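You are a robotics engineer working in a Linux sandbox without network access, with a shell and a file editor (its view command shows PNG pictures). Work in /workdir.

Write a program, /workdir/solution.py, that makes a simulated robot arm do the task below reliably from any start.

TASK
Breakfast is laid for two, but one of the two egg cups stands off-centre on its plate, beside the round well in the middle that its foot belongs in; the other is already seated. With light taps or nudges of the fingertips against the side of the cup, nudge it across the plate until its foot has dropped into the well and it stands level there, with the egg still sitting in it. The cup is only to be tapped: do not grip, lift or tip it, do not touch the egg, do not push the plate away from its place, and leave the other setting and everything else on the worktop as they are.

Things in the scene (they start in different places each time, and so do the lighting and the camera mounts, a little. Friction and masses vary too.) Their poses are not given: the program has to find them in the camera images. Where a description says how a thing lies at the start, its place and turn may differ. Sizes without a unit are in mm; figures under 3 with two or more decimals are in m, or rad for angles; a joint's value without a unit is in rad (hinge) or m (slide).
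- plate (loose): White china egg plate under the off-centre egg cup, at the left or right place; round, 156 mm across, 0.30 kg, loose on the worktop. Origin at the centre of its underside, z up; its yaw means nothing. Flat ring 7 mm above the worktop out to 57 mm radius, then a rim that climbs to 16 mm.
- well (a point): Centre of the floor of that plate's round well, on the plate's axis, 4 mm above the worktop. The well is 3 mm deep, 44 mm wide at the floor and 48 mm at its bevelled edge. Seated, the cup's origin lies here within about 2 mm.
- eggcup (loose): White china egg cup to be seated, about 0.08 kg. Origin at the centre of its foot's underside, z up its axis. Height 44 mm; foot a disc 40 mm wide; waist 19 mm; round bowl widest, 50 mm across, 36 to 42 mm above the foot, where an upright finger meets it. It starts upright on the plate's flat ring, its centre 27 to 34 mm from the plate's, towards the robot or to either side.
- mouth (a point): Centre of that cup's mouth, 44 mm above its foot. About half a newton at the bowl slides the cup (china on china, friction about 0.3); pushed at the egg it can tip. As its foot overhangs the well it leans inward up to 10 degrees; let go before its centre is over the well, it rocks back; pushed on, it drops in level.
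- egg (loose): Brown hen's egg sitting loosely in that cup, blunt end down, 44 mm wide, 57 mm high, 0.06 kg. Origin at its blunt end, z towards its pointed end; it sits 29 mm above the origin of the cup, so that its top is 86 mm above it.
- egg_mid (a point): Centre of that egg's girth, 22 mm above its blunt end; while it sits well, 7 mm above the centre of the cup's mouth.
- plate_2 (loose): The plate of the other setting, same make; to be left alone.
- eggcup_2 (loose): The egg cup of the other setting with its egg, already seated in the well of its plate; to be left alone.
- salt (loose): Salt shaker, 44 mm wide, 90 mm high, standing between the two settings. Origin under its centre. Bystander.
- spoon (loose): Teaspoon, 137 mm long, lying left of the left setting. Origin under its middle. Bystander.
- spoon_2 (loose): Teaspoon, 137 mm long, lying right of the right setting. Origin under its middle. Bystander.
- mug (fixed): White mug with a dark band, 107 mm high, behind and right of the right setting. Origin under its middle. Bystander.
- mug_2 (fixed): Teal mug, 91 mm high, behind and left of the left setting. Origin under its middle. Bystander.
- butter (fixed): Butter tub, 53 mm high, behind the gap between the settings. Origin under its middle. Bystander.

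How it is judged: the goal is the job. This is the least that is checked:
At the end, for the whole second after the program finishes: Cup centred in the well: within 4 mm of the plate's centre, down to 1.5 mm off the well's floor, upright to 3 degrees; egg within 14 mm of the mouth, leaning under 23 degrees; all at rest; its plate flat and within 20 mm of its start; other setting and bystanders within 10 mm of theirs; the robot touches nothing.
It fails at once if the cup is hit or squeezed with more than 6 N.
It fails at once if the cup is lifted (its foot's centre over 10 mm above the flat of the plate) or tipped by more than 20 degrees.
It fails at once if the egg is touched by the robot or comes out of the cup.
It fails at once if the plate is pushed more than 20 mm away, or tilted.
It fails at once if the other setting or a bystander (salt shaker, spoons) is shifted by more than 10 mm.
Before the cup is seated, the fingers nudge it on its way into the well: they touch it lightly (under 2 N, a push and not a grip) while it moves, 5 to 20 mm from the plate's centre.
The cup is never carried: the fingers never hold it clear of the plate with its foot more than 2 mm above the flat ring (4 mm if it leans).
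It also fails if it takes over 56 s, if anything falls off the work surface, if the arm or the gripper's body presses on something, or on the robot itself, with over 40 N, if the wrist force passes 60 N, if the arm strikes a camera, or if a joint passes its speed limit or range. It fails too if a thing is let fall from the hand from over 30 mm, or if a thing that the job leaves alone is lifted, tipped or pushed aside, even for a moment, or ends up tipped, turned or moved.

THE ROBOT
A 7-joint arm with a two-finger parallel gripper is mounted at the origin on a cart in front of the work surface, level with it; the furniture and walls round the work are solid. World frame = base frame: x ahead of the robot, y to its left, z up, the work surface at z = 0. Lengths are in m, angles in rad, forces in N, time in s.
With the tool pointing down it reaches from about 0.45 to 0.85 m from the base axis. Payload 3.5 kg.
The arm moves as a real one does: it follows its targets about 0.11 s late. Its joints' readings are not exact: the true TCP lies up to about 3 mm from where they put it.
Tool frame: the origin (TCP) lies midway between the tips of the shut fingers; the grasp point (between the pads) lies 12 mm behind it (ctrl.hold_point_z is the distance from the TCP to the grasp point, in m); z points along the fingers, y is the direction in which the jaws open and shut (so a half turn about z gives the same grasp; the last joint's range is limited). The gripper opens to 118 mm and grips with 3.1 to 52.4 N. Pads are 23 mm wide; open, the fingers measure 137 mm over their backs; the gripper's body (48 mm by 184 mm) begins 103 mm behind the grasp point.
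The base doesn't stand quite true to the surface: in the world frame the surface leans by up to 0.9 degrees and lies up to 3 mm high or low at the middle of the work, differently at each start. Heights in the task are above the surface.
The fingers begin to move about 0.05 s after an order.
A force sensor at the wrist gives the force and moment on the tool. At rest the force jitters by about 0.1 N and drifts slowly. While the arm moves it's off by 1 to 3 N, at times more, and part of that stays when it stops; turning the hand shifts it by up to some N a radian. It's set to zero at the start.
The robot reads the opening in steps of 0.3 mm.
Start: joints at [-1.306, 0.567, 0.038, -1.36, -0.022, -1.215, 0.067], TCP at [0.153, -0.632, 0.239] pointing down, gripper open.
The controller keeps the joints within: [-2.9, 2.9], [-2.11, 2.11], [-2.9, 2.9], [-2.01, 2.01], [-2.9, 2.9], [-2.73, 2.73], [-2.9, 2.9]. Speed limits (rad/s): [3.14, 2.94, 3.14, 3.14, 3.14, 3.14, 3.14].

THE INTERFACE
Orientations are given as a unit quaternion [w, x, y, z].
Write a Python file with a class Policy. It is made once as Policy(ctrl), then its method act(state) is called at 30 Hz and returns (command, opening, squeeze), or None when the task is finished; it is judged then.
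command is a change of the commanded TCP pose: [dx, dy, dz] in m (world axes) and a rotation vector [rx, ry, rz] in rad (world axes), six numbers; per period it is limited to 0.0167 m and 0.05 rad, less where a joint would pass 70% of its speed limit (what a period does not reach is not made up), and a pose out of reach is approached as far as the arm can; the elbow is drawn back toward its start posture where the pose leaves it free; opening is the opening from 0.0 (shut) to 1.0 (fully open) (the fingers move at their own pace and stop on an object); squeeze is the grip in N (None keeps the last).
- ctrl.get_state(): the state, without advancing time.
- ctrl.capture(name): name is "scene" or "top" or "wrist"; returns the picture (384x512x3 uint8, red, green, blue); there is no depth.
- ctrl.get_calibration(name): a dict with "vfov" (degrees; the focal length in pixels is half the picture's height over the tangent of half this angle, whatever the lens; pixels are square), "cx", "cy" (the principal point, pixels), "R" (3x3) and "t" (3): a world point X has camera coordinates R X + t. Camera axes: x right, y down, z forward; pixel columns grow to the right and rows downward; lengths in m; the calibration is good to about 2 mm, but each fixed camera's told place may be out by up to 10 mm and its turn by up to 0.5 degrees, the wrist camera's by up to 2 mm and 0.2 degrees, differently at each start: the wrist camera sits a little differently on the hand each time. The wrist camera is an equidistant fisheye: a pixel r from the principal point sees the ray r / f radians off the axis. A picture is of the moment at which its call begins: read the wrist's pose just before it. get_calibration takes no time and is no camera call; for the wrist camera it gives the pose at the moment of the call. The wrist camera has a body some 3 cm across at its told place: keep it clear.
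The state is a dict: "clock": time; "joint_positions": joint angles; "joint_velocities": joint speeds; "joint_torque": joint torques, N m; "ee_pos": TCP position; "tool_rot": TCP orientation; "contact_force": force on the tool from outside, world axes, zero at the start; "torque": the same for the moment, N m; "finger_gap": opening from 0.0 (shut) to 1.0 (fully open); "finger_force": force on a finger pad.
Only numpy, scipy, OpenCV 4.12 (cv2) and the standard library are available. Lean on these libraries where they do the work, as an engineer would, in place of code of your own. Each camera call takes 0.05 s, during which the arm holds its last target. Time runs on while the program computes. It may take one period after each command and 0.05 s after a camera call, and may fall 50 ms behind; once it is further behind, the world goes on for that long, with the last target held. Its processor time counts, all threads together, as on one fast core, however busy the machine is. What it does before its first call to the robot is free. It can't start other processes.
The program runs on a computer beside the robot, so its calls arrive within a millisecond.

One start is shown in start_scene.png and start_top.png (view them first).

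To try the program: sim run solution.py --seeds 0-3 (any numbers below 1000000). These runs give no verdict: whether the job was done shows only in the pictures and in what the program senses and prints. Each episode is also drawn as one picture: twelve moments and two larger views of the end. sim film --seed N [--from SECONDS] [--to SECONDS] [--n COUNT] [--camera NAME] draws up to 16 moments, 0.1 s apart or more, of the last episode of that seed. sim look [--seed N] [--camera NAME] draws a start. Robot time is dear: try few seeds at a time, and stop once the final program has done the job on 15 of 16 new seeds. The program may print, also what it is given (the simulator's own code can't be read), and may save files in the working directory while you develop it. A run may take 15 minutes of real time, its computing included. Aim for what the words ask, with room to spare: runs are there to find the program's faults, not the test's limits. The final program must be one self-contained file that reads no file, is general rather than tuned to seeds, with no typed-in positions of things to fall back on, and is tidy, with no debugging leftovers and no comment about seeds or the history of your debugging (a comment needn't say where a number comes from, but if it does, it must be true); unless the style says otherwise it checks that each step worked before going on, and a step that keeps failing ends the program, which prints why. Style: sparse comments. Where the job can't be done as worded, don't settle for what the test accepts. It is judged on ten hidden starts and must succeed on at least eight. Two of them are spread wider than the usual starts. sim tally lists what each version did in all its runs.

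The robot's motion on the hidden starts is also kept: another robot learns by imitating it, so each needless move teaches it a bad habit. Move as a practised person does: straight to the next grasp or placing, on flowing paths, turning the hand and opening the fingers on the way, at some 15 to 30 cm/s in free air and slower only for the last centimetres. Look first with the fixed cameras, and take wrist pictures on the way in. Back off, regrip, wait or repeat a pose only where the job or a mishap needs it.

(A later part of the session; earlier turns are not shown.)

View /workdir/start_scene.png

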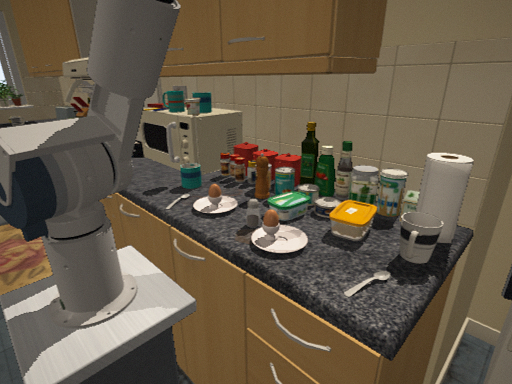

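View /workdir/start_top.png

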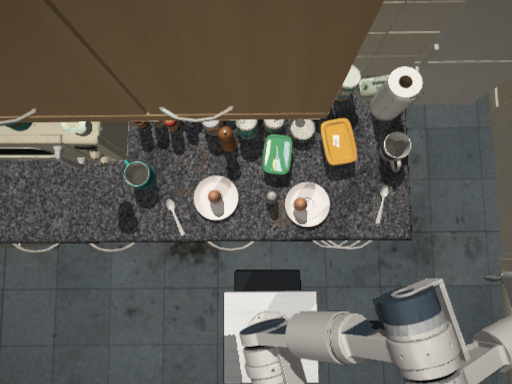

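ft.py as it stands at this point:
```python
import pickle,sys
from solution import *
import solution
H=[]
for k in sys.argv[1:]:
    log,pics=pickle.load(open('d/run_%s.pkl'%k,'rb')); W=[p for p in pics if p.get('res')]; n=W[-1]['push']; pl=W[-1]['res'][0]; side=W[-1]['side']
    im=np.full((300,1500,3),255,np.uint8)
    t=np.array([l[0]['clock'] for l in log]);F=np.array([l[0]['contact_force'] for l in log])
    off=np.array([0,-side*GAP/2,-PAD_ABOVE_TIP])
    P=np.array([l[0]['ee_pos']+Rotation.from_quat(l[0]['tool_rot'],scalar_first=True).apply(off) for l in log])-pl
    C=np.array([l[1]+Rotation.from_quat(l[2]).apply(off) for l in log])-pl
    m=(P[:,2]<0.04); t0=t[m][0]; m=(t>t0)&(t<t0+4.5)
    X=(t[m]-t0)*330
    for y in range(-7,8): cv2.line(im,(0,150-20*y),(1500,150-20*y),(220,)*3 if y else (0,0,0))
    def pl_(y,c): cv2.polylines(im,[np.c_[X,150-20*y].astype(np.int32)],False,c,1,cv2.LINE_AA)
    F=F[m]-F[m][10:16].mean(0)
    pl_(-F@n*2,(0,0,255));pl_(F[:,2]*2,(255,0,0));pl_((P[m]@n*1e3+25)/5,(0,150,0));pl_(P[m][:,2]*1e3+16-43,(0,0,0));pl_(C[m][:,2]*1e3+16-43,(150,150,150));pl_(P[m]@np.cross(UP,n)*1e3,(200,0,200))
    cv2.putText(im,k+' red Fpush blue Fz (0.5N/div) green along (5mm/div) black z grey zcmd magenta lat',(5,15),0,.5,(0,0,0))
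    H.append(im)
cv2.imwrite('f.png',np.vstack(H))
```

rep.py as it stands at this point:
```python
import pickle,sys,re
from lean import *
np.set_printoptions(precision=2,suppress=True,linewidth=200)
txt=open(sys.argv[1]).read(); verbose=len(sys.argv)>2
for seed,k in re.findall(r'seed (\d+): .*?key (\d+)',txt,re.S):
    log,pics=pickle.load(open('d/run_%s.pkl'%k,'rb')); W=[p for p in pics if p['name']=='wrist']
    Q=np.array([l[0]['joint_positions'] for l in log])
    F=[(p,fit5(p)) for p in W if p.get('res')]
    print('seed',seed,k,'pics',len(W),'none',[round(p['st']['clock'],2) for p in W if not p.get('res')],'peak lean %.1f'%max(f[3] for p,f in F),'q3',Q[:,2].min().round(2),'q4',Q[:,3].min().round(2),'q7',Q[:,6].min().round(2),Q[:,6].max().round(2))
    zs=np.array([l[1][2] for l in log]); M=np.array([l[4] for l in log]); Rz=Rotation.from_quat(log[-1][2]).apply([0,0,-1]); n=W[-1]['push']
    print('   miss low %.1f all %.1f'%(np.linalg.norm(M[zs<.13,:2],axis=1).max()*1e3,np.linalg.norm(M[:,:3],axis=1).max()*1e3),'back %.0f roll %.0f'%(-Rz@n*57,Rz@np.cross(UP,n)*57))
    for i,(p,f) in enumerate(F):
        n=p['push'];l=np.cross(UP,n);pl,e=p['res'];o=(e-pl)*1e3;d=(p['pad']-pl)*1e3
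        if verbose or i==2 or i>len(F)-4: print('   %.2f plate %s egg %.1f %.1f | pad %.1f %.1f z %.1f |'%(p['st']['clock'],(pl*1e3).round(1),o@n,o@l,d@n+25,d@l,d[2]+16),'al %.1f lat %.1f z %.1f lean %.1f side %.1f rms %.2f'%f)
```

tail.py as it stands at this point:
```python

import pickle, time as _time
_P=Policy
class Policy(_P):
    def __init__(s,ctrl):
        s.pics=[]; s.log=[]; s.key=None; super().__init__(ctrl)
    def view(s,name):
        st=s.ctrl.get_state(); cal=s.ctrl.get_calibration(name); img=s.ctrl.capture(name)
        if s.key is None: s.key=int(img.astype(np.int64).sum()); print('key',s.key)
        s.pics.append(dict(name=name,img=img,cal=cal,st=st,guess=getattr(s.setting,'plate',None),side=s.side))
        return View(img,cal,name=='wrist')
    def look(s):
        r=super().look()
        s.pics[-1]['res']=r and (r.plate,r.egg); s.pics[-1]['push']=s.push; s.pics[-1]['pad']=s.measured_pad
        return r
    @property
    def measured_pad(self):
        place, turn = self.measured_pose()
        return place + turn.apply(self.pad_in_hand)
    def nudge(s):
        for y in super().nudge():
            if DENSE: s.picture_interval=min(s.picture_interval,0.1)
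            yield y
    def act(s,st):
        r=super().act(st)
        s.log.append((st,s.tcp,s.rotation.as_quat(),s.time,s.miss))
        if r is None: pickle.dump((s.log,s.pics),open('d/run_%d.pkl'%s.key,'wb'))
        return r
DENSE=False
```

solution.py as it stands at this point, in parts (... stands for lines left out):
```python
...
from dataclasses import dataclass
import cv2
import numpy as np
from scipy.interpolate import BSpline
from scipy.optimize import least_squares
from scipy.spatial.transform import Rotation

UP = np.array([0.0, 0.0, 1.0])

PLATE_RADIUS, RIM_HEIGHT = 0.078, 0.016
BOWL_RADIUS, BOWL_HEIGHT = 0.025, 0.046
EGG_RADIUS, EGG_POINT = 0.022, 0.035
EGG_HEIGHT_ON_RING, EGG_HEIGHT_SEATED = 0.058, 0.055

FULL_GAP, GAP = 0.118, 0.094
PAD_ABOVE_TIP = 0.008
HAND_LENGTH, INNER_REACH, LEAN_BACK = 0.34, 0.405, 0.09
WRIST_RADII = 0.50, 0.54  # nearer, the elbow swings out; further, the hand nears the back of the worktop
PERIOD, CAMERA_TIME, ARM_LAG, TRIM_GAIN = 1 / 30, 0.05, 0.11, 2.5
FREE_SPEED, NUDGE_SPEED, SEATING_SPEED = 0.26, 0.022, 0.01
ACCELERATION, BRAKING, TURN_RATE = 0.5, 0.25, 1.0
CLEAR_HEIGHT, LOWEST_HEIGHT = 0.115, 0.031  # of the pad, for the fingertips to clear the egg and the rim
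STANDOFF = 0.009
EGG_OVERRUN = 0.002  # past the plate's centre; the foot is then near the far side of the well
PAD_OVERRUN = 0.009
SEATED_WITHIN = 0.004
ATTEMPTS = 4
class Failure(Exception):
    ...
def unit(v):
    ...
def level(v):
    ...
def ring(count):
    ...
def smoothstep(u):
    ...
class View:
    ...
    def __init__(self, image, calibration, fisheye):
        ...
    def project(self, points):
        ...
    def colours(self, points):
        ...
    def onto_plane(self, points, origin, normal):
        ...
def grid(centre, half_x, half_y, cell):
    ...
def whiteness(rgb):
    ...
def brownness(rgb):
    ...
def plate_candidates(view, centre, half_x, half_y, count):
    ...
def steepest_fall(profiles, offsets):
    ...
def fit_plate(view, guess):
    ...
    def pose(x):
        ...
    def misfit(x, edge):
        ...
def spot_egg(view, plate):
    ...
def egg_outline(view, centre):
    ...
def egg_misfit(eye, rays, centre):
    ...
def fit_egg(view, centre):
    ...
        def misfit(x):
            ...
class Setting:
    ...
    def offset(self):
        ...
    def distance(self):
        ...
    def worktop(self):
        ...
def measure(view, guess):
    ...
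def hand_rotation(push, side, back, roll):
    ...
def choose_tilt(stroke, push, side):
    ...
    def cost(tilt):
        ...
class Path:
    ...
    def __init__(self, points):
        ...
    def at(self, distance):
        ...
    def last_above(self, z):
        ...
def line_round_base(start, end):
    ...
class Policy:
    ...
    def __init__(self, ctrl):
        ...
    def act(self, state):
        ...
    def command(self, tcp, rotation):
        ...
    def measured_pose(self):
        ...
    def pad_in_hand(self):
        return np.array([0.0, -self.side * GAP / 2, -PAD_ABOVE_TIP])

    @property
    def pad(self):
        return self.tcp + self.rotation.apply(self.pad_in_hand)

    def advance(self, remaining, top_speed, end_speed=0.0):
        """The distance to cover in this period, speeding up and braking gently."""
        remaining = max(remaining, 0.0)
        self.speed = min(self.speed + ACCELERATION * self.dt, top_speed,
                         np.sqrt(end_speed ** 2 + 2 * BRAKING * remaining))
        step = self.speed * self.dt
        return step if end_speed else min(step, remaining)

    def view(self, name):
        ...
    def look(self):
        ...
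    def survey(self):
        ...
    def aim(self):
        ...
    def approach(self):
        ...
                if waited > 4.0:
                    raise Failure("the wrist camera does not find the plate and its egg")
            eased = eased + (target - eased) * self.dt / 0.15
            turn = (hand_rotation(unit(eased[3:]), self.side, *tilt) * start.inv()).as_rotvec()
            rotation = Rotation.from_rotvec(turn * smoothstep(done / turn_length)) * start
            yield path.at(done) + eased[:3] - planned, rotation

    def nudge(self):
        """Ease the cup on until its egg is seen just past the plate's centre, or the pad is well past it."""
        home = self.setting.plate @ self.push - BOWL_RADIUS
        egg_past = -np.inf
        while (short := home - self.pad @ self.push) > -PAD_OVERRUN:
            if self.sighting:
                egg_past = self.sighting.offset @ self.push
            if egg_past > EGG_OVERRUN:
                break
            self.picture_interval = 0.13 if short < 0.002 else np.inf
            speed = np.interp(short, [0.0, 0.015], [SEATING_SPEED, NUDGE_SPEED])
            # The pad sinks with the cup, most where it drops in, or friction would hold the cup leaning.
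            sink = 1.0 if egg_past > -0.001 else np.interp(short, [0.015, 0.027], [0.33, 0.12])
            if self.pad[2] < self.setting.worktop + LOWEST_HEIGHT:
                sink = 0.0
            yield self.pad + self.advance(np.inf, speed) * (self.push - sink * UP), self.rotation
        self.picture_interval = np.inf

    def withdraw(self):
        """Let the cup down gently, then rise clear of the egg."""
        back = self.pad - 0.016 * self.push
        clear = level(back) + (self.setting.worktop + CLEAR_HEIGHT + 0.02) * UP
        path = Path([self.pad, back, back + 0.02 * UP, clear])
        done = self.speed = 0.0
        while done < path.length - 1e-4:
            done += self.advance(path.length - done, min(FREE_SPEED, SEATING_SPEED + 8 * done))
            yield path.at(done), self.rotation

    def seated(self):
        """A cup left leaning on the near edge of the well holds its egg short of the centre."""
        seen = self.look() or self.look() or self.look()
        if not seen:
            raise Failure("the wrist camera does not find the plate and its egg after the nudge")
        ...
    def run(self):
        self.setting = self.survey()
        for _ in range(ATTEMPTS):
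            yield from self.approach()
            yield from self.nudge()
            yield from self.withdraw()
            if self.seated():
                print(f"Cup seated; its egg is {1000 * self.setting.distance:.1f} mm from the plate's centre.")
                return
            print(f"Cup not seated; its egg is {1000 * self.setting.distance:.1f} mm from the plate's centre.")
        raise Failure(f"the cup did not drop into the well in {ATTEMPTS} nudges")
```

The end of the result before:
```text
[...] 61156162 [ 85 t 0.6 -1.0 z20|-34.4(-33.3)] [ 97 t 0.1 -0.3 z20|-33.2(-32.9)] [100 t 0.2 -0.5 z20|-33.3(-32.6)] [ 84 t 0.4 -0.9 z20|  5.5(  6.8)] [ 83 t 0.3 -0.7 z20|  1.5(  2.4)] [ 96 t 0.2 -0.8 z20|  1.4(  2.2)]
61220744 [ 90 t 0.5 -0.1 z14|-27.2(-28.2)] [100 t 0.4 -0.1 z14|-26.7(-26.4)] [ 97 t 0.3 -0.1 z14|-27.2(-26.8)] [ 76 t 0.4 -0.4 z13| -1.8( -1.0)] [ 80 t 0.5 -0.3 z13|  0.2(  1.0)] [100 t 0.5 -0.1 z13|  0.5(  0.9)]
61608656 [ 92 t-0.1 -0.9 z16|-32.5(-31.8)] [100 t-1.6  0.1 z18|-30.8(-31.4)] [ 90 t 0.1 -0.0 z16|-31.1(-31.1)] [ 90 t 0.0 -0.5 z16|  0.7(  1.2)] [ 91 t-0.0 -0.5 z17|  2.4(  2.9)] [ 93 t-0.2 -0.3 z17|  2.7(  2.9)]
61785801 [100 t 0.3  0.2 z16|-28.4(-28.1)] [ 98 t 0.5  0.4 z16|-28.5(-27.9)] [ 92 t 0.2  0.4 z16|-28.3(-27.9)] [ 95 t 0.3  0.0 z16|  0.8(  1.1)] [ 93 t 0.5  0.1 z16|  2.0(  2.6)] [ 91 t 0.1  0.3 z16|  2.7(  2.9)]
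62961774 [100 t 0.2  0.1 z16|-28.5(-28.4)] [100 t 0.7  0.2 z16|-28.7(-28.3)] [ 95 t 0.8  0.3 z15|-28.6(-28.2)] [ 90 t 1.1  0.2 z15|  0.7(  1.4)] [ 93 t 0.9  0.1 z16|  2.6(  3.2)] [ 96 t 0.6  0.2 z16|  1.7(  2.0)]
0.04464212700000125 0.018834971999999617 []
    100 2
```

```bash
cd /workdir; sed -i 's/s.pics\[-1\]\[.res.\]=r and (r.plate,r.egg)/s.pics[-1]["res"]=r and (r.plate,r.egg); s.pics[-1]["off"]=r and r.offset/' tail.py; sed -i "s/o=(e-pl)\*1e3/o=p['off']*1e3/" rep.py; cat solution.py tail.py > dbg.py; sim run dbg.py --seeds 98,80,89,25,60,5 | tee out.txt | grep -v drawn; python3 rep.py out.txt v; python3 ft.py $(grep -o 'key [0-9]*' out.txt | cut -d' ' -f2)
```

View /workdir/f.png

```text
seed 98: ran (8.58 s)
  peaks (forces smoothed over 0.04 s; joint_speed as a share of its limit): {'wrist_N': 1.81, 'joint_speed': 0.44}
  printed:
    key 58242166
    Cup seated; its egg is 2.7 mm from the plate's centre.
seed 80: ran (7.93 s)
  peaks (forces smoothed over 0.04 s; joint_speed as a share of its limit): {'wrist_N': 1.47, 'joint_speed': 0.2}
  printed:
    key 57516970
    Cup seated; its egg is 2.4 mm from the plate's centre.
seed 89: ran (8.4 s)
  peaks (forces smoothed over 0.04 s; joint_speed as a share of its limit): {'wrist_N': 1.64, 'joint_speed': 0.36}
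  printed:
    key 56601681
    Cup seated; its egg is 2.4 mm from the plate's centre.
seed 25: ran (9.52 s)
  peaks (forces smoothed over 0.04 s; joint_speed as a share of its limit): {'wrist_N': 1.79, 'joint_speed': 0.2}
  printed:
    key 62961774
    Cup seated; its egg is 2.3 mm from the plate's centre.
seed 60: ran (8.95 s)
  peaks (forces smoothed over 0.04 s; joint_speed as a share of its limit): {'wrist_N': 2.01, 'joint_speed': 0.16}
  printed:
    key 56035389
    Cup seated; its egg is 2.2 mm from the plate's centre.
seed 5: ran (8.92 s)
  peaks (forces smoothed over 0.04 s; joint_speed as a share of its limit): {'wrist_N': 1.6, 'joint_speed': 0.48}
  printed:
    key 57967159
    Cup seated; its egg is 2.7 mm from the plate's centre.
6 run
seed 98 58242166 pics 8 none [] peak lean 5.6 q3 -0.6 q4 -2.0 q7 0.07 2.28
   miss low 6.1 all 6.1 back 5 roll 17
   2.45 plate [ 435.7 -146.8   15.4] egg -30.0 0.7 | pad -18.2 -64.6 z 191.3 | al -30.3 lat 2.6 z 50.6 lean 0.1 side -0.9 rms 0.12
   2.80 plate [ 436.5 -146.9   15.3] egg -29.7 -0.1 | pad -47.8 -1.5 z 150.3 | al -29.2 lat 0.4 z 52.8 lean -1.6 side 1.6 rms 0.17
   3.15 plate [ 436.5 -146.4   14.9] egg -29.7 -0.1 | pad -48.4 -1.3 z 82.2 | al -29.2 lat 0.1 z 55.1 lean -2.3 side -1.0 rms 0.17
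   5.43 plate [ 436.3 -146.8   14.9] egg -1.7 0.4 | pad -2.6 0.3 z 37.9 | al -1.9 lat 0.1 z 55.6 lean 5.6 side 0.3 rms 0.13
   5.62 plate [ 436.3 -146.7   15. ] egg 0.1 -0.1 | pad -0.6 0.3 z 37.1 | al -0.1 lat -0.2 z 55.0 lean 5.0 side 0.6 rms 0.16
   5.80 plate [ 436.3 -146.7   15.1] egg 1.7 -0.2 | pad 1.3 0.3 z 36.1 | al 1.7 lat -0.2 z 54.8 lean 3.1 side 0.4 rms 0.15
   5.98 plate [ 436.3 -146.7   15.1] egg 2.5 -0.4 | pad 2.6 -0.1 z 34.3 | al 2.6 lat -0.3 z 53.9 lean 1.1 side -0.0 rms 0.16
   7.23 plate [ 435.9 -146.8   14.9] egg 2.7 -0.3 | pad -9.8 0.7 z 133.1 | al 3.0 lat 0.4 z 50.4 lean -1.5 side 2.2 rms 0.18
seed 80 57516970 pics 7 none [] peak lean 4.9 q3 -0.08 q4 -1.99 q7 0.07 0.76
   miss low 5.9 all 6.7 back 5 roll -13
   2.02 plate [ 423.7 -214.8   10.9] egg -28.1 1.0 | pad -83.6 -53.9 z 198.4 | al -27.1 lat 5.1 z 49.7 lean -1.5 side -1.3 rms 0.09
   2.37 plate [ 424.2 -215.5   10.9] egg -28.3 0.2 | pad -43.8 0.7 z 155.8 | al -28.3 lat 2.0 z 52.7 lean -1.7 side 0.3 rms 0.10
   2.72 plate [ 424.2 -215.2   10.5] egg -28.1 0.7 | pad -45.5 -0.6 z 84.6 | al -28.6 lat 0.6 z 56.2 lean -1.9 side -1.5 rms 0.16
   4.97 plate [ 424.1 -215.6   10.6] egg -0.1 1.7 | pad -2.3 -0.6 z 37.8 | al -1.2 lat 0.2 z 55.9 lean 4.9 side -1.8 rms 0.18
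   5.15 plate [ 424.1 -215.6   10.6] egg 1.6 1.3 | pad -0.3 -0.5 z 36.9 | al 0.6 lat -0.1 z 55.6 lean 3.6 side -1.8 rms 0.17
   5.33 plate [ 424.1 -215.6   10.6] egg 2.3 0.7 | pad 1.0 -0.0 z 35.1 | al 1.6 lat -0.1 z 55.0 lean 1.0 side -1.6 rms 0.16
   6.58 plate [ 424.2 -215.5   10.2] egg 2.4 -0.1 | pad -12.4 -1.4 z 133.0 | al 2.1 lat 1.3 z 50.8 lean -1.3 side -1.2 rms 0.10
seed 89 56601681 pics 7 none [] peak lean 6.0 q3 -0.37 q4 -2.0 q7 -0.68 0.08
   miss low 5.4 all 5.5 back 5 roll 14
   2.52 plate [437.3 -93.8  18.2] egg -28.4 -0.3 | pad 10.0 -39.2 z 189.9 | al -29.1 lat -1.7 z 52.7 lean 0.5 side 1.8 rms 0.12
   2.87 plate [438.  -93.8  17.8] egg -28.3 -0.2 | pad -45.4 0.4 z 152.7 | al -27.9 lat -2.5 z 52.7 lean 0.4 side 3.1 rms 0.13
   3.22 plate [438.  -93.3  17.4] egg -28.2 -0.8 | pad -46.2 -0.1 z 83.7 | al -27.8 lat -2.0 z 55.3 lean 0.2 side 4.6 rms 0.15
   5.43 plate [437.9 -93.4  17.6] egg -0.9 -1.8 | pad -2.7 0.1 z 38.0 | al -0.8 lat -1.2 z 55.7 lean 6.0 side 4.2 rms 0.16
   5.62 plate [437.9 -93.3  17.7] egg 1.5 -1.3 | pad -0.0 0.8 z 36.7 | al 1.6 lat -0.7 z 55.2 lean 4.5 side 3.1 rms 0.14
   5.80 plate [437.9 -93.4  17.7] egg 2.8 -0.5 | pad 1.9 1.0 z 34.7 | al 3.2 lat -0.4 z 54.5 lean 1.8 side 2.7 rms 0.18
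   7.05 plate [437.4 -93.6  17.5] egg 2.3 0.7 | pad -11.7 1.4 z 133.1 | al 2.6 lat -1.7 z 50.0 lean 1.0 side 2.4 rms 0.11
seed 25 62961774 pics 8 none [] peak lean 6.6 q3 -0.08 q4 -1.99 q7 -0.44 0.09
   miss low 5.5 all 6.8 back 5 roll 1
   3.42 plate [514.4 110.   16. ] egg -28.5 -1.2 | pad 11.5 -40.1 z 190.4 | al -29.1 lat -1.5 z 54.2 lean -0.4 side 0.7 rms 0.12
   3.77 plate [515.4 110.1  15.5] egg -28.8 -0.5 | pad -48.5 0.9 z 150.3 | al -28.4 lat -0.8 z 56.0 lean -1.7 side -2.0 rms 0.10
   4.12 plate [515.2 110.2  15.4] egg -28.5 -0.3 | pad -45.4 1.2 z 82.0 | al -28.3 lat -0.4 z 56.5 lean -0.5 side -0.3 rms 0.11
   6.37 plate [514.7 110.   15.5] egg -1.6 -1.1 | pad -2.2 0.8 z 37.9 | al -1.6 lat -0.2 z 56.1 lean 6.6 side -0.8 rms 0.13
   6.55 plate [514.7 110.   15.5] egg 0.1 -1.5 | pad -0.2 1.1 z 37.2 | al 0.2 lat -0.7 z 55.8 lean 5.2 side 0.1 rms 0.14
   6.73 plate [514.7 109.9  15.6] egg 1.9 -1.2 | pad 2.0 1.8 z 36.2 | al 2.1 lat -0.3 z 55.6 lean 4.1 side -0.2 rms 0.16
   6.92 plate [514.7 109.9  15.7] egg 3.1 -0.7 | pad 3.8 1.7 z 34.2 | al 3.4 lat -0.5 z 55.0 lean 1.5 side -1.4 rms 0.19
   8.17 plate [514.7 110.   15.7] egg 2.3 0.3 | pad -10.7 2.1 z 132.7 | al 2.7 lat -0.5 z 51.6 lean -1.3 side 0.3 rms 0.13
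seed 60 56035389 pics 10 none [2.22] peak lean 7.6 q3 -0.15 q4 -2.0 q7 -0.59 0.09
   miss low 5.0 all 5.5 back 6 roll -5
   2.57 plate [ 428.7 -138.2   15.1] egg -30.1 -1.2 | pad -50.6 -7.9 z 166.4 | al -28.0 lat 5.7 z 40.9 lean 7.6 side -0.8 rms 0.12
   2.92 plate [ 427.6 -138.8   12.9] egg -29.3 0.7 | pad -46.8 -2.4 z 107.9 | al -28.9 lat 2.9 z 53.2 lean -1.3 side 1.4 rms 0.10
   5.33 plate [ 428.  -138.1   14.4] egg -3.5 1.8 | pad -3.1 0.3 z 36.5 | al -4.1 lat 1.0 z 55.4 lean 7.5 side -2.6 rms 0.19
   5.52 plate [ 428.  -138.1   14.3] egg -2.0 1.7 | pad -1.1 0.3 z 35.8 | al -2.5 lat 1.1 z 55.2 lean 6.5 side -3.3 rms 0.20
   5.70 plate [ 428.  -138.1   14.4] egg -0.7 1.3 | pad 0.8 0.3 z 35.1 | al -1.1 lat 1.0 z 54.8 lean 5.6 side -3.1 rms 0.20
   5.88 plate [ 428.  -138.    14.3] egg -1.2 0.1 | pad 2.5 0.2 z 34.4 | al -1.1 lat 1.3 z 52.7 lean 0.3 side -2.7 rms 0.16
   6.07 plate [ 428.  -138.1   14.3] egg -0.0 0.1 | pad 4.4 0.4 z 32.7 | al 0.0 lat 0.7 z 53.9 lean -0.4 side -1.9 rms 0.18
   6.25 plate [ 428.  -138.1   14.2] egg 1.7 0.0 | pad 6.3 0.2 z 32.0 | al 1.8 lat 0.5 z 53.9 lean -0.6 side -2.3 rms 0.16
   7.60 plate [ 427.9 -137.5   15. ] egg 2.1 -0.3 | pad -7.9 -1.2 z 131.6 | al 2.6 lat 1.7 z 50.9 lean -0.6 side 0.6 rms 0.08
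seed 5 57967159 pics 10 none [] peak lean 7.1 q3 -0.47 q4 -2.0 q7 0.07 2.31
   miss low 6.5 all 6.6 back 5 roll 15
   2.25 plate [ 421.  -215.8   10.6] egg -33.9 0.2 | pad -17.0 -60.4 z 197.3 | al -33.8 lat 2.1 z 50.9 lean 0.4 side 1.9 rms 0.11
   2.60 plate [ 421.5 -215.6   10. ] egg -33.0 -0.2 | pad -51.6 -2.4 z 152.5 | al -32.5 lat 0.1 z 54.3 lean -1.6 side 2.4 rms 0.14
   2.95 plate [ 421.6 -215.5    9.9] egg -33.3 -0.1 | pad -51.7 -1.2 z 82.6 | al -32.7 lat 0.1 z 55.9 lean -0.6 side 1.2 rms 0.14
   5.40 plate [ 421.4 -215.7   10.1] egg -2.6 0.3 | pad -2.4 0.0 z 37.3 | al -2.7 lat -0.1 z 55.5 lean 7.1 side 0.5 rms 0.16
   5.58 plate [ 421.5 -215.7   10.2] egg -1.3 0.3 | pad -0.4 -0.0 z 36.5 | al -1.1 lat -0.0 z 55.3 lean 6.0 side 0.0 rms 0.15
   5.77 plate [ 421.5 -215.6   10.2] egg 0.1 -0.4 | pad 1.5 -0.1 z 35.9 | al 0.2 lat -0.5 z 54.9 lean 4.7 side 1.0 rms 0.16
   5.95 plate [ 421.5 -215.6   10.2] egg -0.3 -0.3 | pad 3.3 -0.0 z 35.0 | al 0.2 lat -0.2 z 53.7 lean -0.2 side 0.7 rms 0.18
   6.13 plate [ 421.5 -215.7   10.2] egg 0.6 -0.3 | pad 4.5 -0.4 z 33.1 | al 1.2 lat -0.2 z 53.7 lean 0.1 side 1.0 rms 0.19
   6.32 plate [ 421.4 -215.7   10.2] egg 2.0 -0.2 | pad 6.0 -0.6 z 31.5 | al 2.4 lat -0.2 z 54.0 lean 0.2 side 1.3 rms 0.24
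   7.57 plate [ 422.6 -216.8   10.2] egg 2.7 -0.3 | pad -8.1 -0.0 z 132.3 | al 3.4 lat 0.4 z 50.8 lean -1.9 side 2.8 rms 0.19
```

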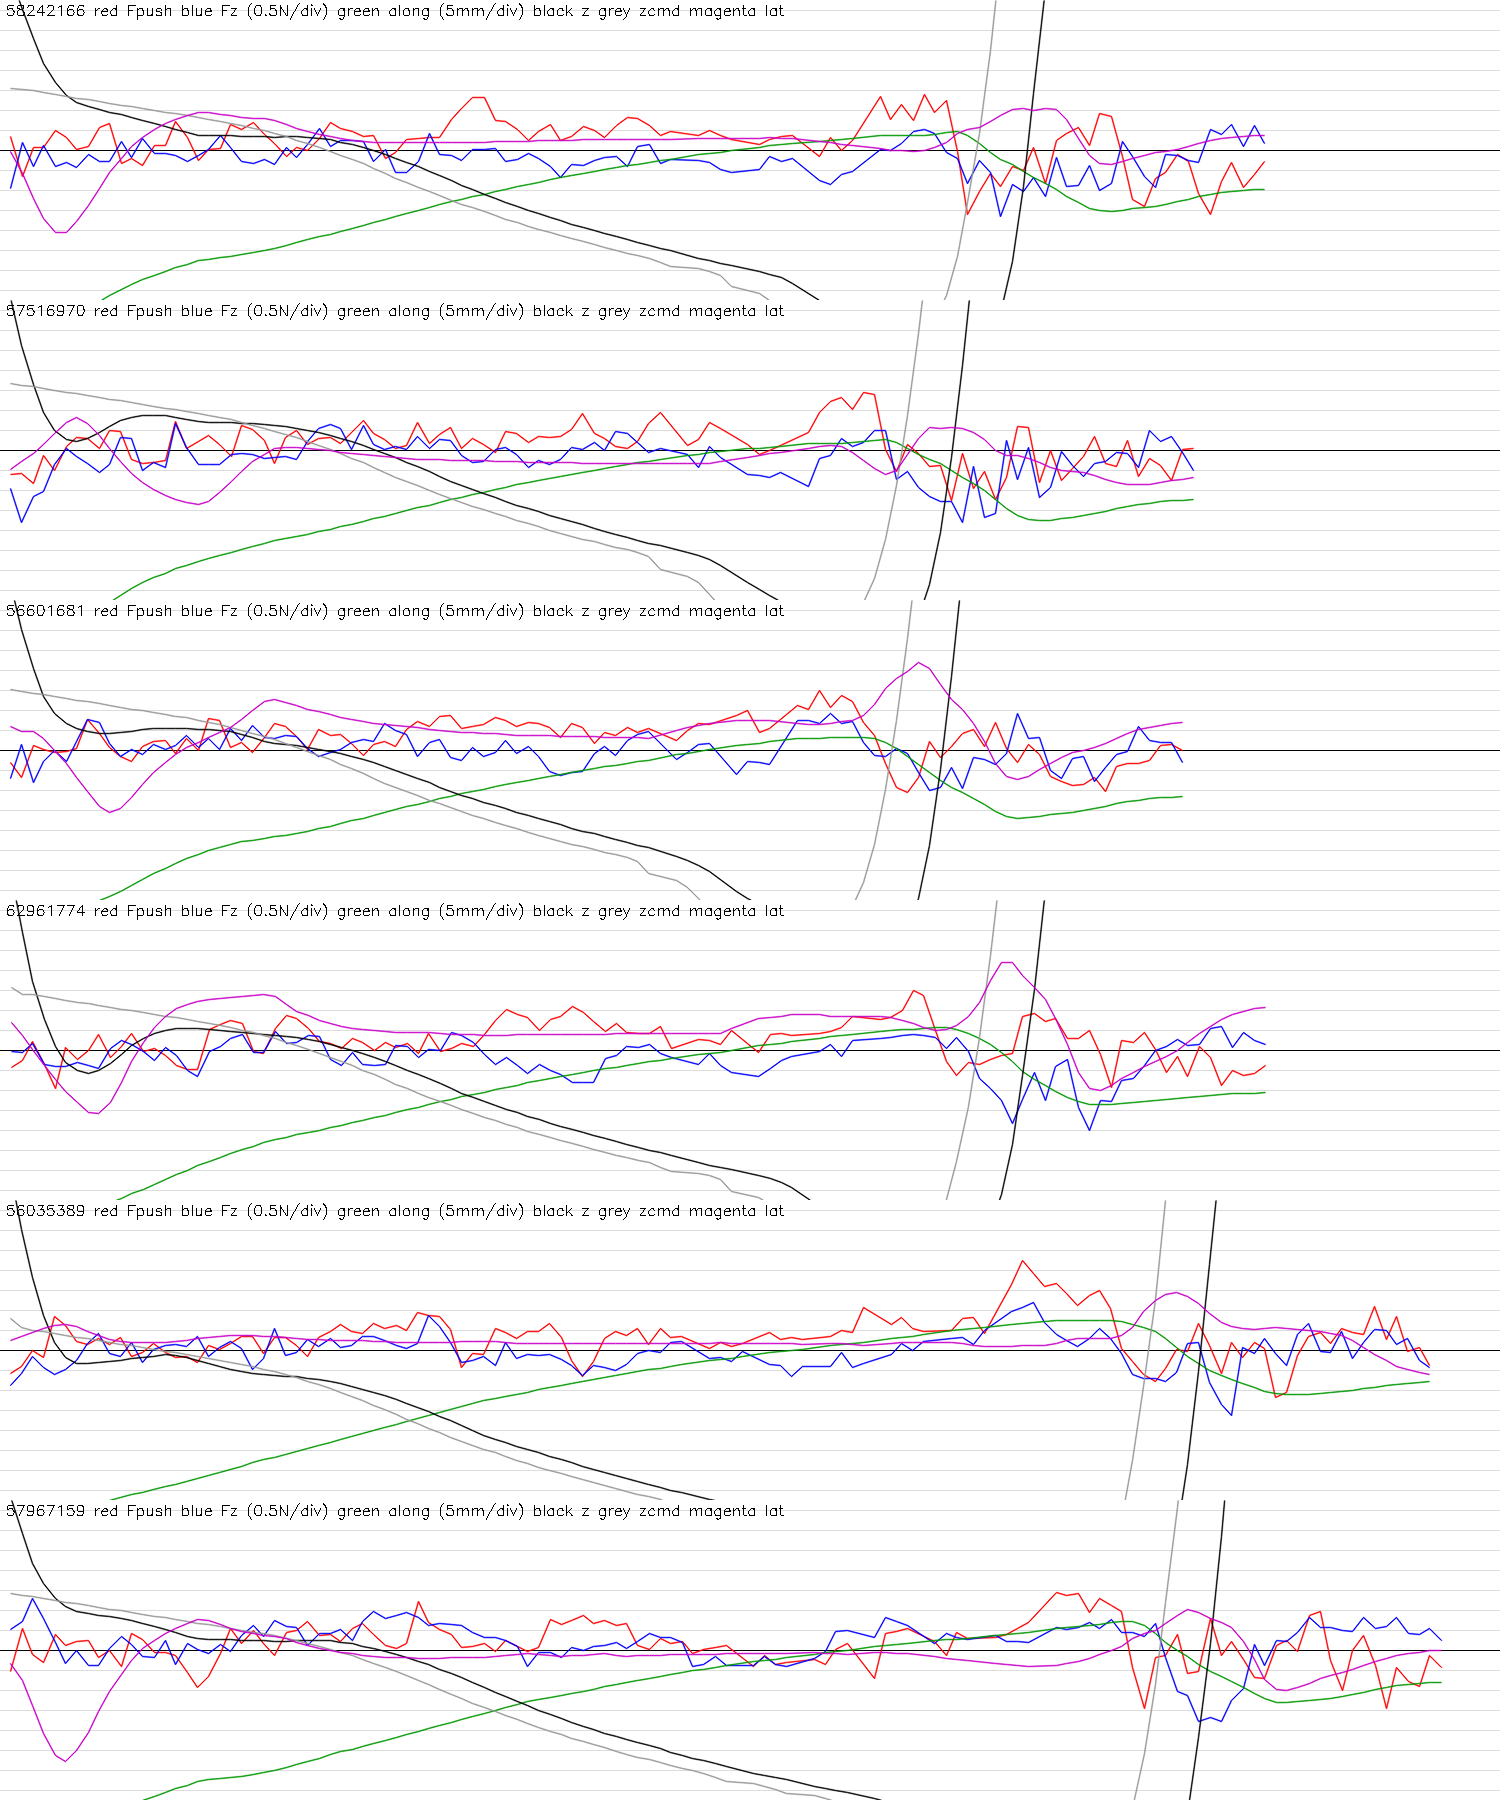

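```bash
cd /workdir; python3 - <<'E'
s=open('solution.py').read()
a=s.index("    def nudge"); b=s.index("    def withdraw")
s=s[:a]+'''    def nudge(self):
        """Ease the cup on until its egg is seen over the well. The pad sinks as it goes, because on a
        level stroke its friction would hold the cup leaning."""
        while (short := self.home - self.pad @ self.push) > -PAD_OVERRUN:
            if self.sighting and self.sighting.offset @ self.push > -0.001:
                return
            self.picture_interval = 0.13 if short < 0.003 else np.inf
            speed = np.interp(short, [0.0, 0.015], [SEATING_SPEED, NUDGE_SPEED])
            sink = np.interp(short, [0.015, 0.027], [0.33, 0.12])
            yield self.pad + self.advance(np.inf, speed) * (self.push - sink * UP), self.rotation

    def drop_in(self):
        """Follow the cup down into the well and on until its egg is just past the plate's centre."""
        floor = max(self.pad[2] - WELL_DEPTH - 0.0005, self.setting.worktop + LOWEST_HEIGHT)
        stop = limit = self.home + PAD_OVERRUN
        deadline = self.time + 2.0
        while self.time < deadline:
            if self.sighting:
                short = EGG_OVERRUN - self.sighting.offset @ self.push
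                if short < 0.0007 and self.measured_pad[2] < floor + 0.0012:
                    break
                stop = min(limit, self.measured_pad @ self.push + short)
            forward = self.advance(stop - self.pad @ self.push, SEATING_SPEED)
            down = np.clip(self.pad[2] - floor, 0.0, 1.5 * SEATING_SPEED * self.dt)
            yield self.pad + forward * self.push - down * UP, self.rotation
        self.picture_interval = np.inf

'''+s[b:]
s=s.replace('''    def advance(self''','''    @property
    def measured_pad(self):
        place, turn = self.measured_pose()
        return place + turn.apply(self.pad_in_hand)

    @property
    def home(self):
        """How far along the push the pad is when the cup stands at the plate's centre."""
        return self.setting.plate @ self.push - BOWL_RADIUS

    def advance(self''',1)
s=s.replace("PLATE_RADIUS, RIM_HEIGHT = 0.078, 0.016","PLATE_RADIUS, RIM_HEIGHT, WELL_DEPTH = 0.078, 0.016, 0.003")
s=s.replace("            yield from self.nudge()\n","            yield from self.nudge()\n            yield from self.drop_in()\n")
s=s.replace('''        """Let the cup down gently, then rise clear of the egg."""''','''        """Part from the cup gently, then rise clear of the egg."""''')
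open('solution.py','w').write(s)
E
cat solution.py tail.py > dbg.py; sim run dbg.py --seeds 25,60,5,89 | tee out.txt | grep -v drawn; python3 rep.py out.txt v; python3 ft.py $(grep -o 'key [0-9]*' out.txt | cut -d' ' -f2)
```

View /workdir/f.png

```text
seed 25: ran (9.42 s)
  peaks (forces smoothed over 0.04 s; joint_speed as a share of its limit): {'wrist_N': 1.79, 'joint_speed': 0.2}
  printed:
    key 62961774
    Cup seated; its egg is 2.4 mm from the plate's centre.
seed 60: ran (8.97 s)
  peaks (forces smoothed over 0.04 s; joint_speed as a share of its limit): {'wrist_N': 1.34, 'joint_speed': 0.16}
  printed:
    key 56035389
    Cup seated; its egg is 2.1 mm from the plate's centre.
seed 5: ran (9.0 s)
  peaks (forces smoothed over 0.04 s; joint_speed as a share of its limit): {'wrist_N': 1.6, 'joint_speed': 0.48}
  printed:
    key 57967159
    Cup seated; its egg is 2.8 mm from the plate's centre.
seed 89: ran (8.48 s)
  peaks (forces smoothed over 0.04 s; joint_speed as a share of its limit): {'wrist_N': 1.64, 'joint_speed': 0.36}
  printed:
    key 56601681
    Cup seated; its egg is 2.3 mm from the plate's centre.
4 run
seed 25 62961774 pics 8 none [] peak lean 6.9 q3 -0.08 q4 -1.99 q7 -0.44 0.09
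   miss low 5.5 all 6.8 back 5 roll 1
   3.42 plate [514.4 110.   16. ] egg -28.5 -1.2 | pad 11.5 -40.1 z 190.4 | al -29.1 lat -1.5 z 54.2 lean -0.4 side 0.7 rms 0.12
   3.77 plate [515.4 110.1  15.5] egg -28.8 -0.5 | pad -48.5 0.9 z 150.3 | al -28.4 lat -0.8 z 56.0 lean -1.7 side -2.0 rms 0.10
   4.12 plate [515.2 110.2  15.4] egg -28.5 -0.3 | pad -45.4 1.2 z 82.0 | al -28.3 lat -0.4 z 56.5 lean -0.5 side -0.3 rms 0.11
   6.27 plate [514.7 110.   15.5] egg -2.5 -1.4 | pad -3.4 0.8 z 38.3 | al -2.5 lat -0.4 z 56.2 lean 6.9 side -0.5 rms 0.10
   6.45 plate [514.7 110.   15.4] egg -0.8 -1.3 | pad -1.3 0.8 z 37.6 | al -0.8 lat -0.3 z 56.1 lean 5.9 side -0.6 rms 0.13
   6.63 plate [514.7 109.9  15.5] egg 1.0 -1.1 | pad 0.9 1.6 z 36.4 | al 1.1 lat -0.4 z 55.8 lean 4.3 side -0.9 rms 0.18
   6.82 plate [514.7 109.9  15.5] egg 1.7 -0.8 | pad 2.3 1.3 z 33.7 | al 1.9 lat -0.5 z 54.9 lean 0.6 side -1.1 rms 0.19
   8.07 plate [514.7 110.   15.4] egg 2.3 -0.7 | pad -13.6 2.0 z 133.1 | al 2.7 lat -1.1 z 52.4 lean -0.9 side -0.3 rms 0.09
seed 60 56035389 pics 11 none [2.22] peak lean 7.7 q3 -0.14 q4 -2.0 q7 -0.59 0.09
   miss low 3.8 all 4.3 back 6 roll -5
   2.57 plate [ 428.7 -138.2   15.1] egg -30.1 -1.2 | pad -50.6 -7.9 z 166.4 | al -28.0 lat 5.7 z 40.9 lean 7.6 side -0.8 rms 0.12
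   2.92 plate [ 427.6 -138.8   12.9] egg -29.3 0.7 | pad -46.8 -2.4 z 107.9 | al -28.9 lat 2.9 z 53.2 lean -1.3 side 1.4 rms 0.10
   5.27 plate [ 427.9 -138.1   14.3] egg -4.1 2.0 | pad -4.0 0.3 z 36.8 | al -4.7 lat 0.9 z 55.8 lean 7.7 side -2.6 rms 0.20
   5.45 plate [ 428.  -138.1   14.4] egg -2.5 1.6 | pad -1.8 0.3 z 36.0 | al -3.0 lat 1.1 z 55.2 lean 6.8 side -2.7 rms 0.19
   5.63 plate [ 428.  -138.1   14.4] egg -1.1 1.5 | pad 0.1 0.3 z 35.4 | al -1.6 lat 1.2 z 54.8 lean 6.0 side -3.4 rms 0.17
   5.82 plate [ 428.  -138.1   14.4] egg -0.2 1.0 | pad 1.9 0.3 z 34.8 | al -0.5 lat 0.8 z 54.7 lean 4.1 side -2.8 rms 0.19
   6.00 plate [ 428.  -138.1   14.2] egg -0.6 0.1 | pad 3.7 0.2 z 33.9 | al -0.5 lat 0.7 z 53.8 lean -0.6 side -1.6 rms 0.13
   6.18 plate [ 427.9 -138.1   14.2] egg -0.1 0.2 | pad 4.5 0.4 z 31.1 | al 0.0 lat 0.7 z 53.8 lean -0.9 side -2.2 rms 0.16
   6.37 plate [ 428.  -138.1   14.3] egg 1.6 0.2 | pad 6.3 0.4 z 30.8 | al 1.7 lat 0.7 z 53.9 lean -0.8 side -2.2 rms 0.16
   7.62 plate [ 428.  -138.3   15. ] egg 2.1 -0.5 | pad -8.9 -1.2 z 131.5 | al 2.5 lat 1.5 z 50.8 lean -1.0 side 0.4 rms 0.07
seed 5 57967159 pics 11 none [] peak lean 7.5 q3 -0.47 q4 -2.0 q7 0.07 2.31
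   miss low 6.5 all 6.6 back 5 roll 15
   2.25 plate [ 421.  -215.8   10.6] egg -33.9 0.2 | pad -17.0 -60.4 z 197.3 | al -33.8 lat 2.1 z 50.9 lean 0.4 side 1.9 rms 0.11
   2.60 plate [ 421.5 -215.6   10. ] egg -33.0 -0.2 | pad -51.6 -2.4 z 152.5 | al -32.5 lat 0.1 z 54.3 lean -1.6 side 2.4 rms 0.14
   2.95 plate [ 421.6 -215.5    9.9] egg -33.3 -0.1 | pad -51.7 -1.2 z 82.6 | al -32.7 lat 0.1 z 55.9 lean -0.6 side 1.2 rms 0.14
   5.30 plate [ 421.5 -215.7   10.2] egg -3.7 0.1 | pad -3.7 -0.1 z 37.6 | al -3.7 lat -0.3 z 55.8 lean 7.5 side 0.9 rms 0.14
   5.48 plate [ 421.5 -215.7   10.2] egg -2.0 0.0 | pad -1.5 -0.1 z 36.9 | al -2.0 lat -0.2 z 55.6 lean 6.8 side 1.0 rms 0.14
   5.67 plate [ 421.4 -215.7   10.1] egg -0.7 1.0 | pad 0.5 0.0 z 36.3 | al -0.6 lat 0.6 z 55.3 lean 5.2 side -0.5 rms 0.17
   5.85 plate [ 421.6 -215.6   10.3] egg -1.5 -0.6 | pad 2.1 -0.3 z 35.0 | al -0.9 lat -0.3 z 53.7 lean 0.1 side 0.8 rms 0.16
   6.03 plate [ 421.4 -215.7   10.2] egg -1.4 -0.2 | pad 2.4 -0.9 z 32.8 | al -0.9 lat -0.2 z 53.9 lean -0.1 side 1.1 rms 0.21
   6.22 plate [ 421.5 -215.7   10.2] egg 1.1 0.2 | pad 5.0 -0.3 z 32.3 | al 1.6 lat 0.3 z 53.7 lean 0.1 side 0.9 rms 0.17
   6.40 plate [ 421.4 -215.7   10.3] egg 2.2 0.6 | pad 6.1 0.2 z 32.2 | al 2.7 lat 0.6 z 54.0 lean 0.1 side 1.4 rms 0.20
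   7.65 plate [ 421.3 -215.6   10.2] egg 2.7 0.5 | pad -8.7 0.2 z 132.7 | al 3.4 lat 1.2 z 50.5 lean -1.0 side 3.5 rms 0.17
seed 89 56601681 pics 8 none [] peak lean 6.7 q3 -0.37 q4 -2.0 q7 -0.68 0.08
   miss low 5.7 all 5.8 back 5 roll 14
   2.52 plate [437.3 -93.8  18.2] egg -28.4 -0.3 | pad 10.0 -39.2 z 189.9 | al -29.1 lat -1.7 z 52.7 lean 0.5 side 1.8 rms 0.12
   2.87 plate [438.  -93.8  17.8] egg -28.3 -0.2 | pad -45.4 0.4 z 152.7 | al -27.9 lat -2.5 z 52.7 lean 0.4 side 3.1 rms 0.13
   3.22 plate [438.  -93.3  17.4] egg -28.2 -0.8 | pad -46.2 -0.1 z 83.7 | al -27.8 lat -2.0 z 55.3 lean 0.2 side 4.6 rms 0.15
   5.33 plate [437.9 -93.3  17.7] egg -1.9 -1.9 | pad -3.9 0.1 z 38.3 | al -1.8 lat -1.1 z 56.0 lean 6.7 side 3.0 rms 0.16
   5.52 plate [437.9 -93.3  17.7] egg 0.2 -1.4 | pad -1.5 0.3 z 37.5 | al 0.3 lat -0.6 z 55.4 lean 5.4 side 3.4 rms 0.15
   5.70 plate [437.9 -93.3  17.7] egg 1.9 -0.7 | pad 0.6 1.0 z 36.1 | al 2.2 lat -0.4 z 54.9 lean 3.7 side 2.7 rms 0.15
   5.88 plate [437.9 -93.4  17.7] egg 1.7 -0.2 | pad 1.1 1.2 z 33.7 | al 2.2 lat -0.4 z 54.1 lean 0.2 side 3.3 rms 0.19
   7.13 plate [437.4 -93.5  17.6] egg 2.1 0.8 | pad -13.7 1.5 z 133.1 | al 2.5 lat -1.7 z 49.6 lean 0.5 side 2.8 rms 0.11
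```

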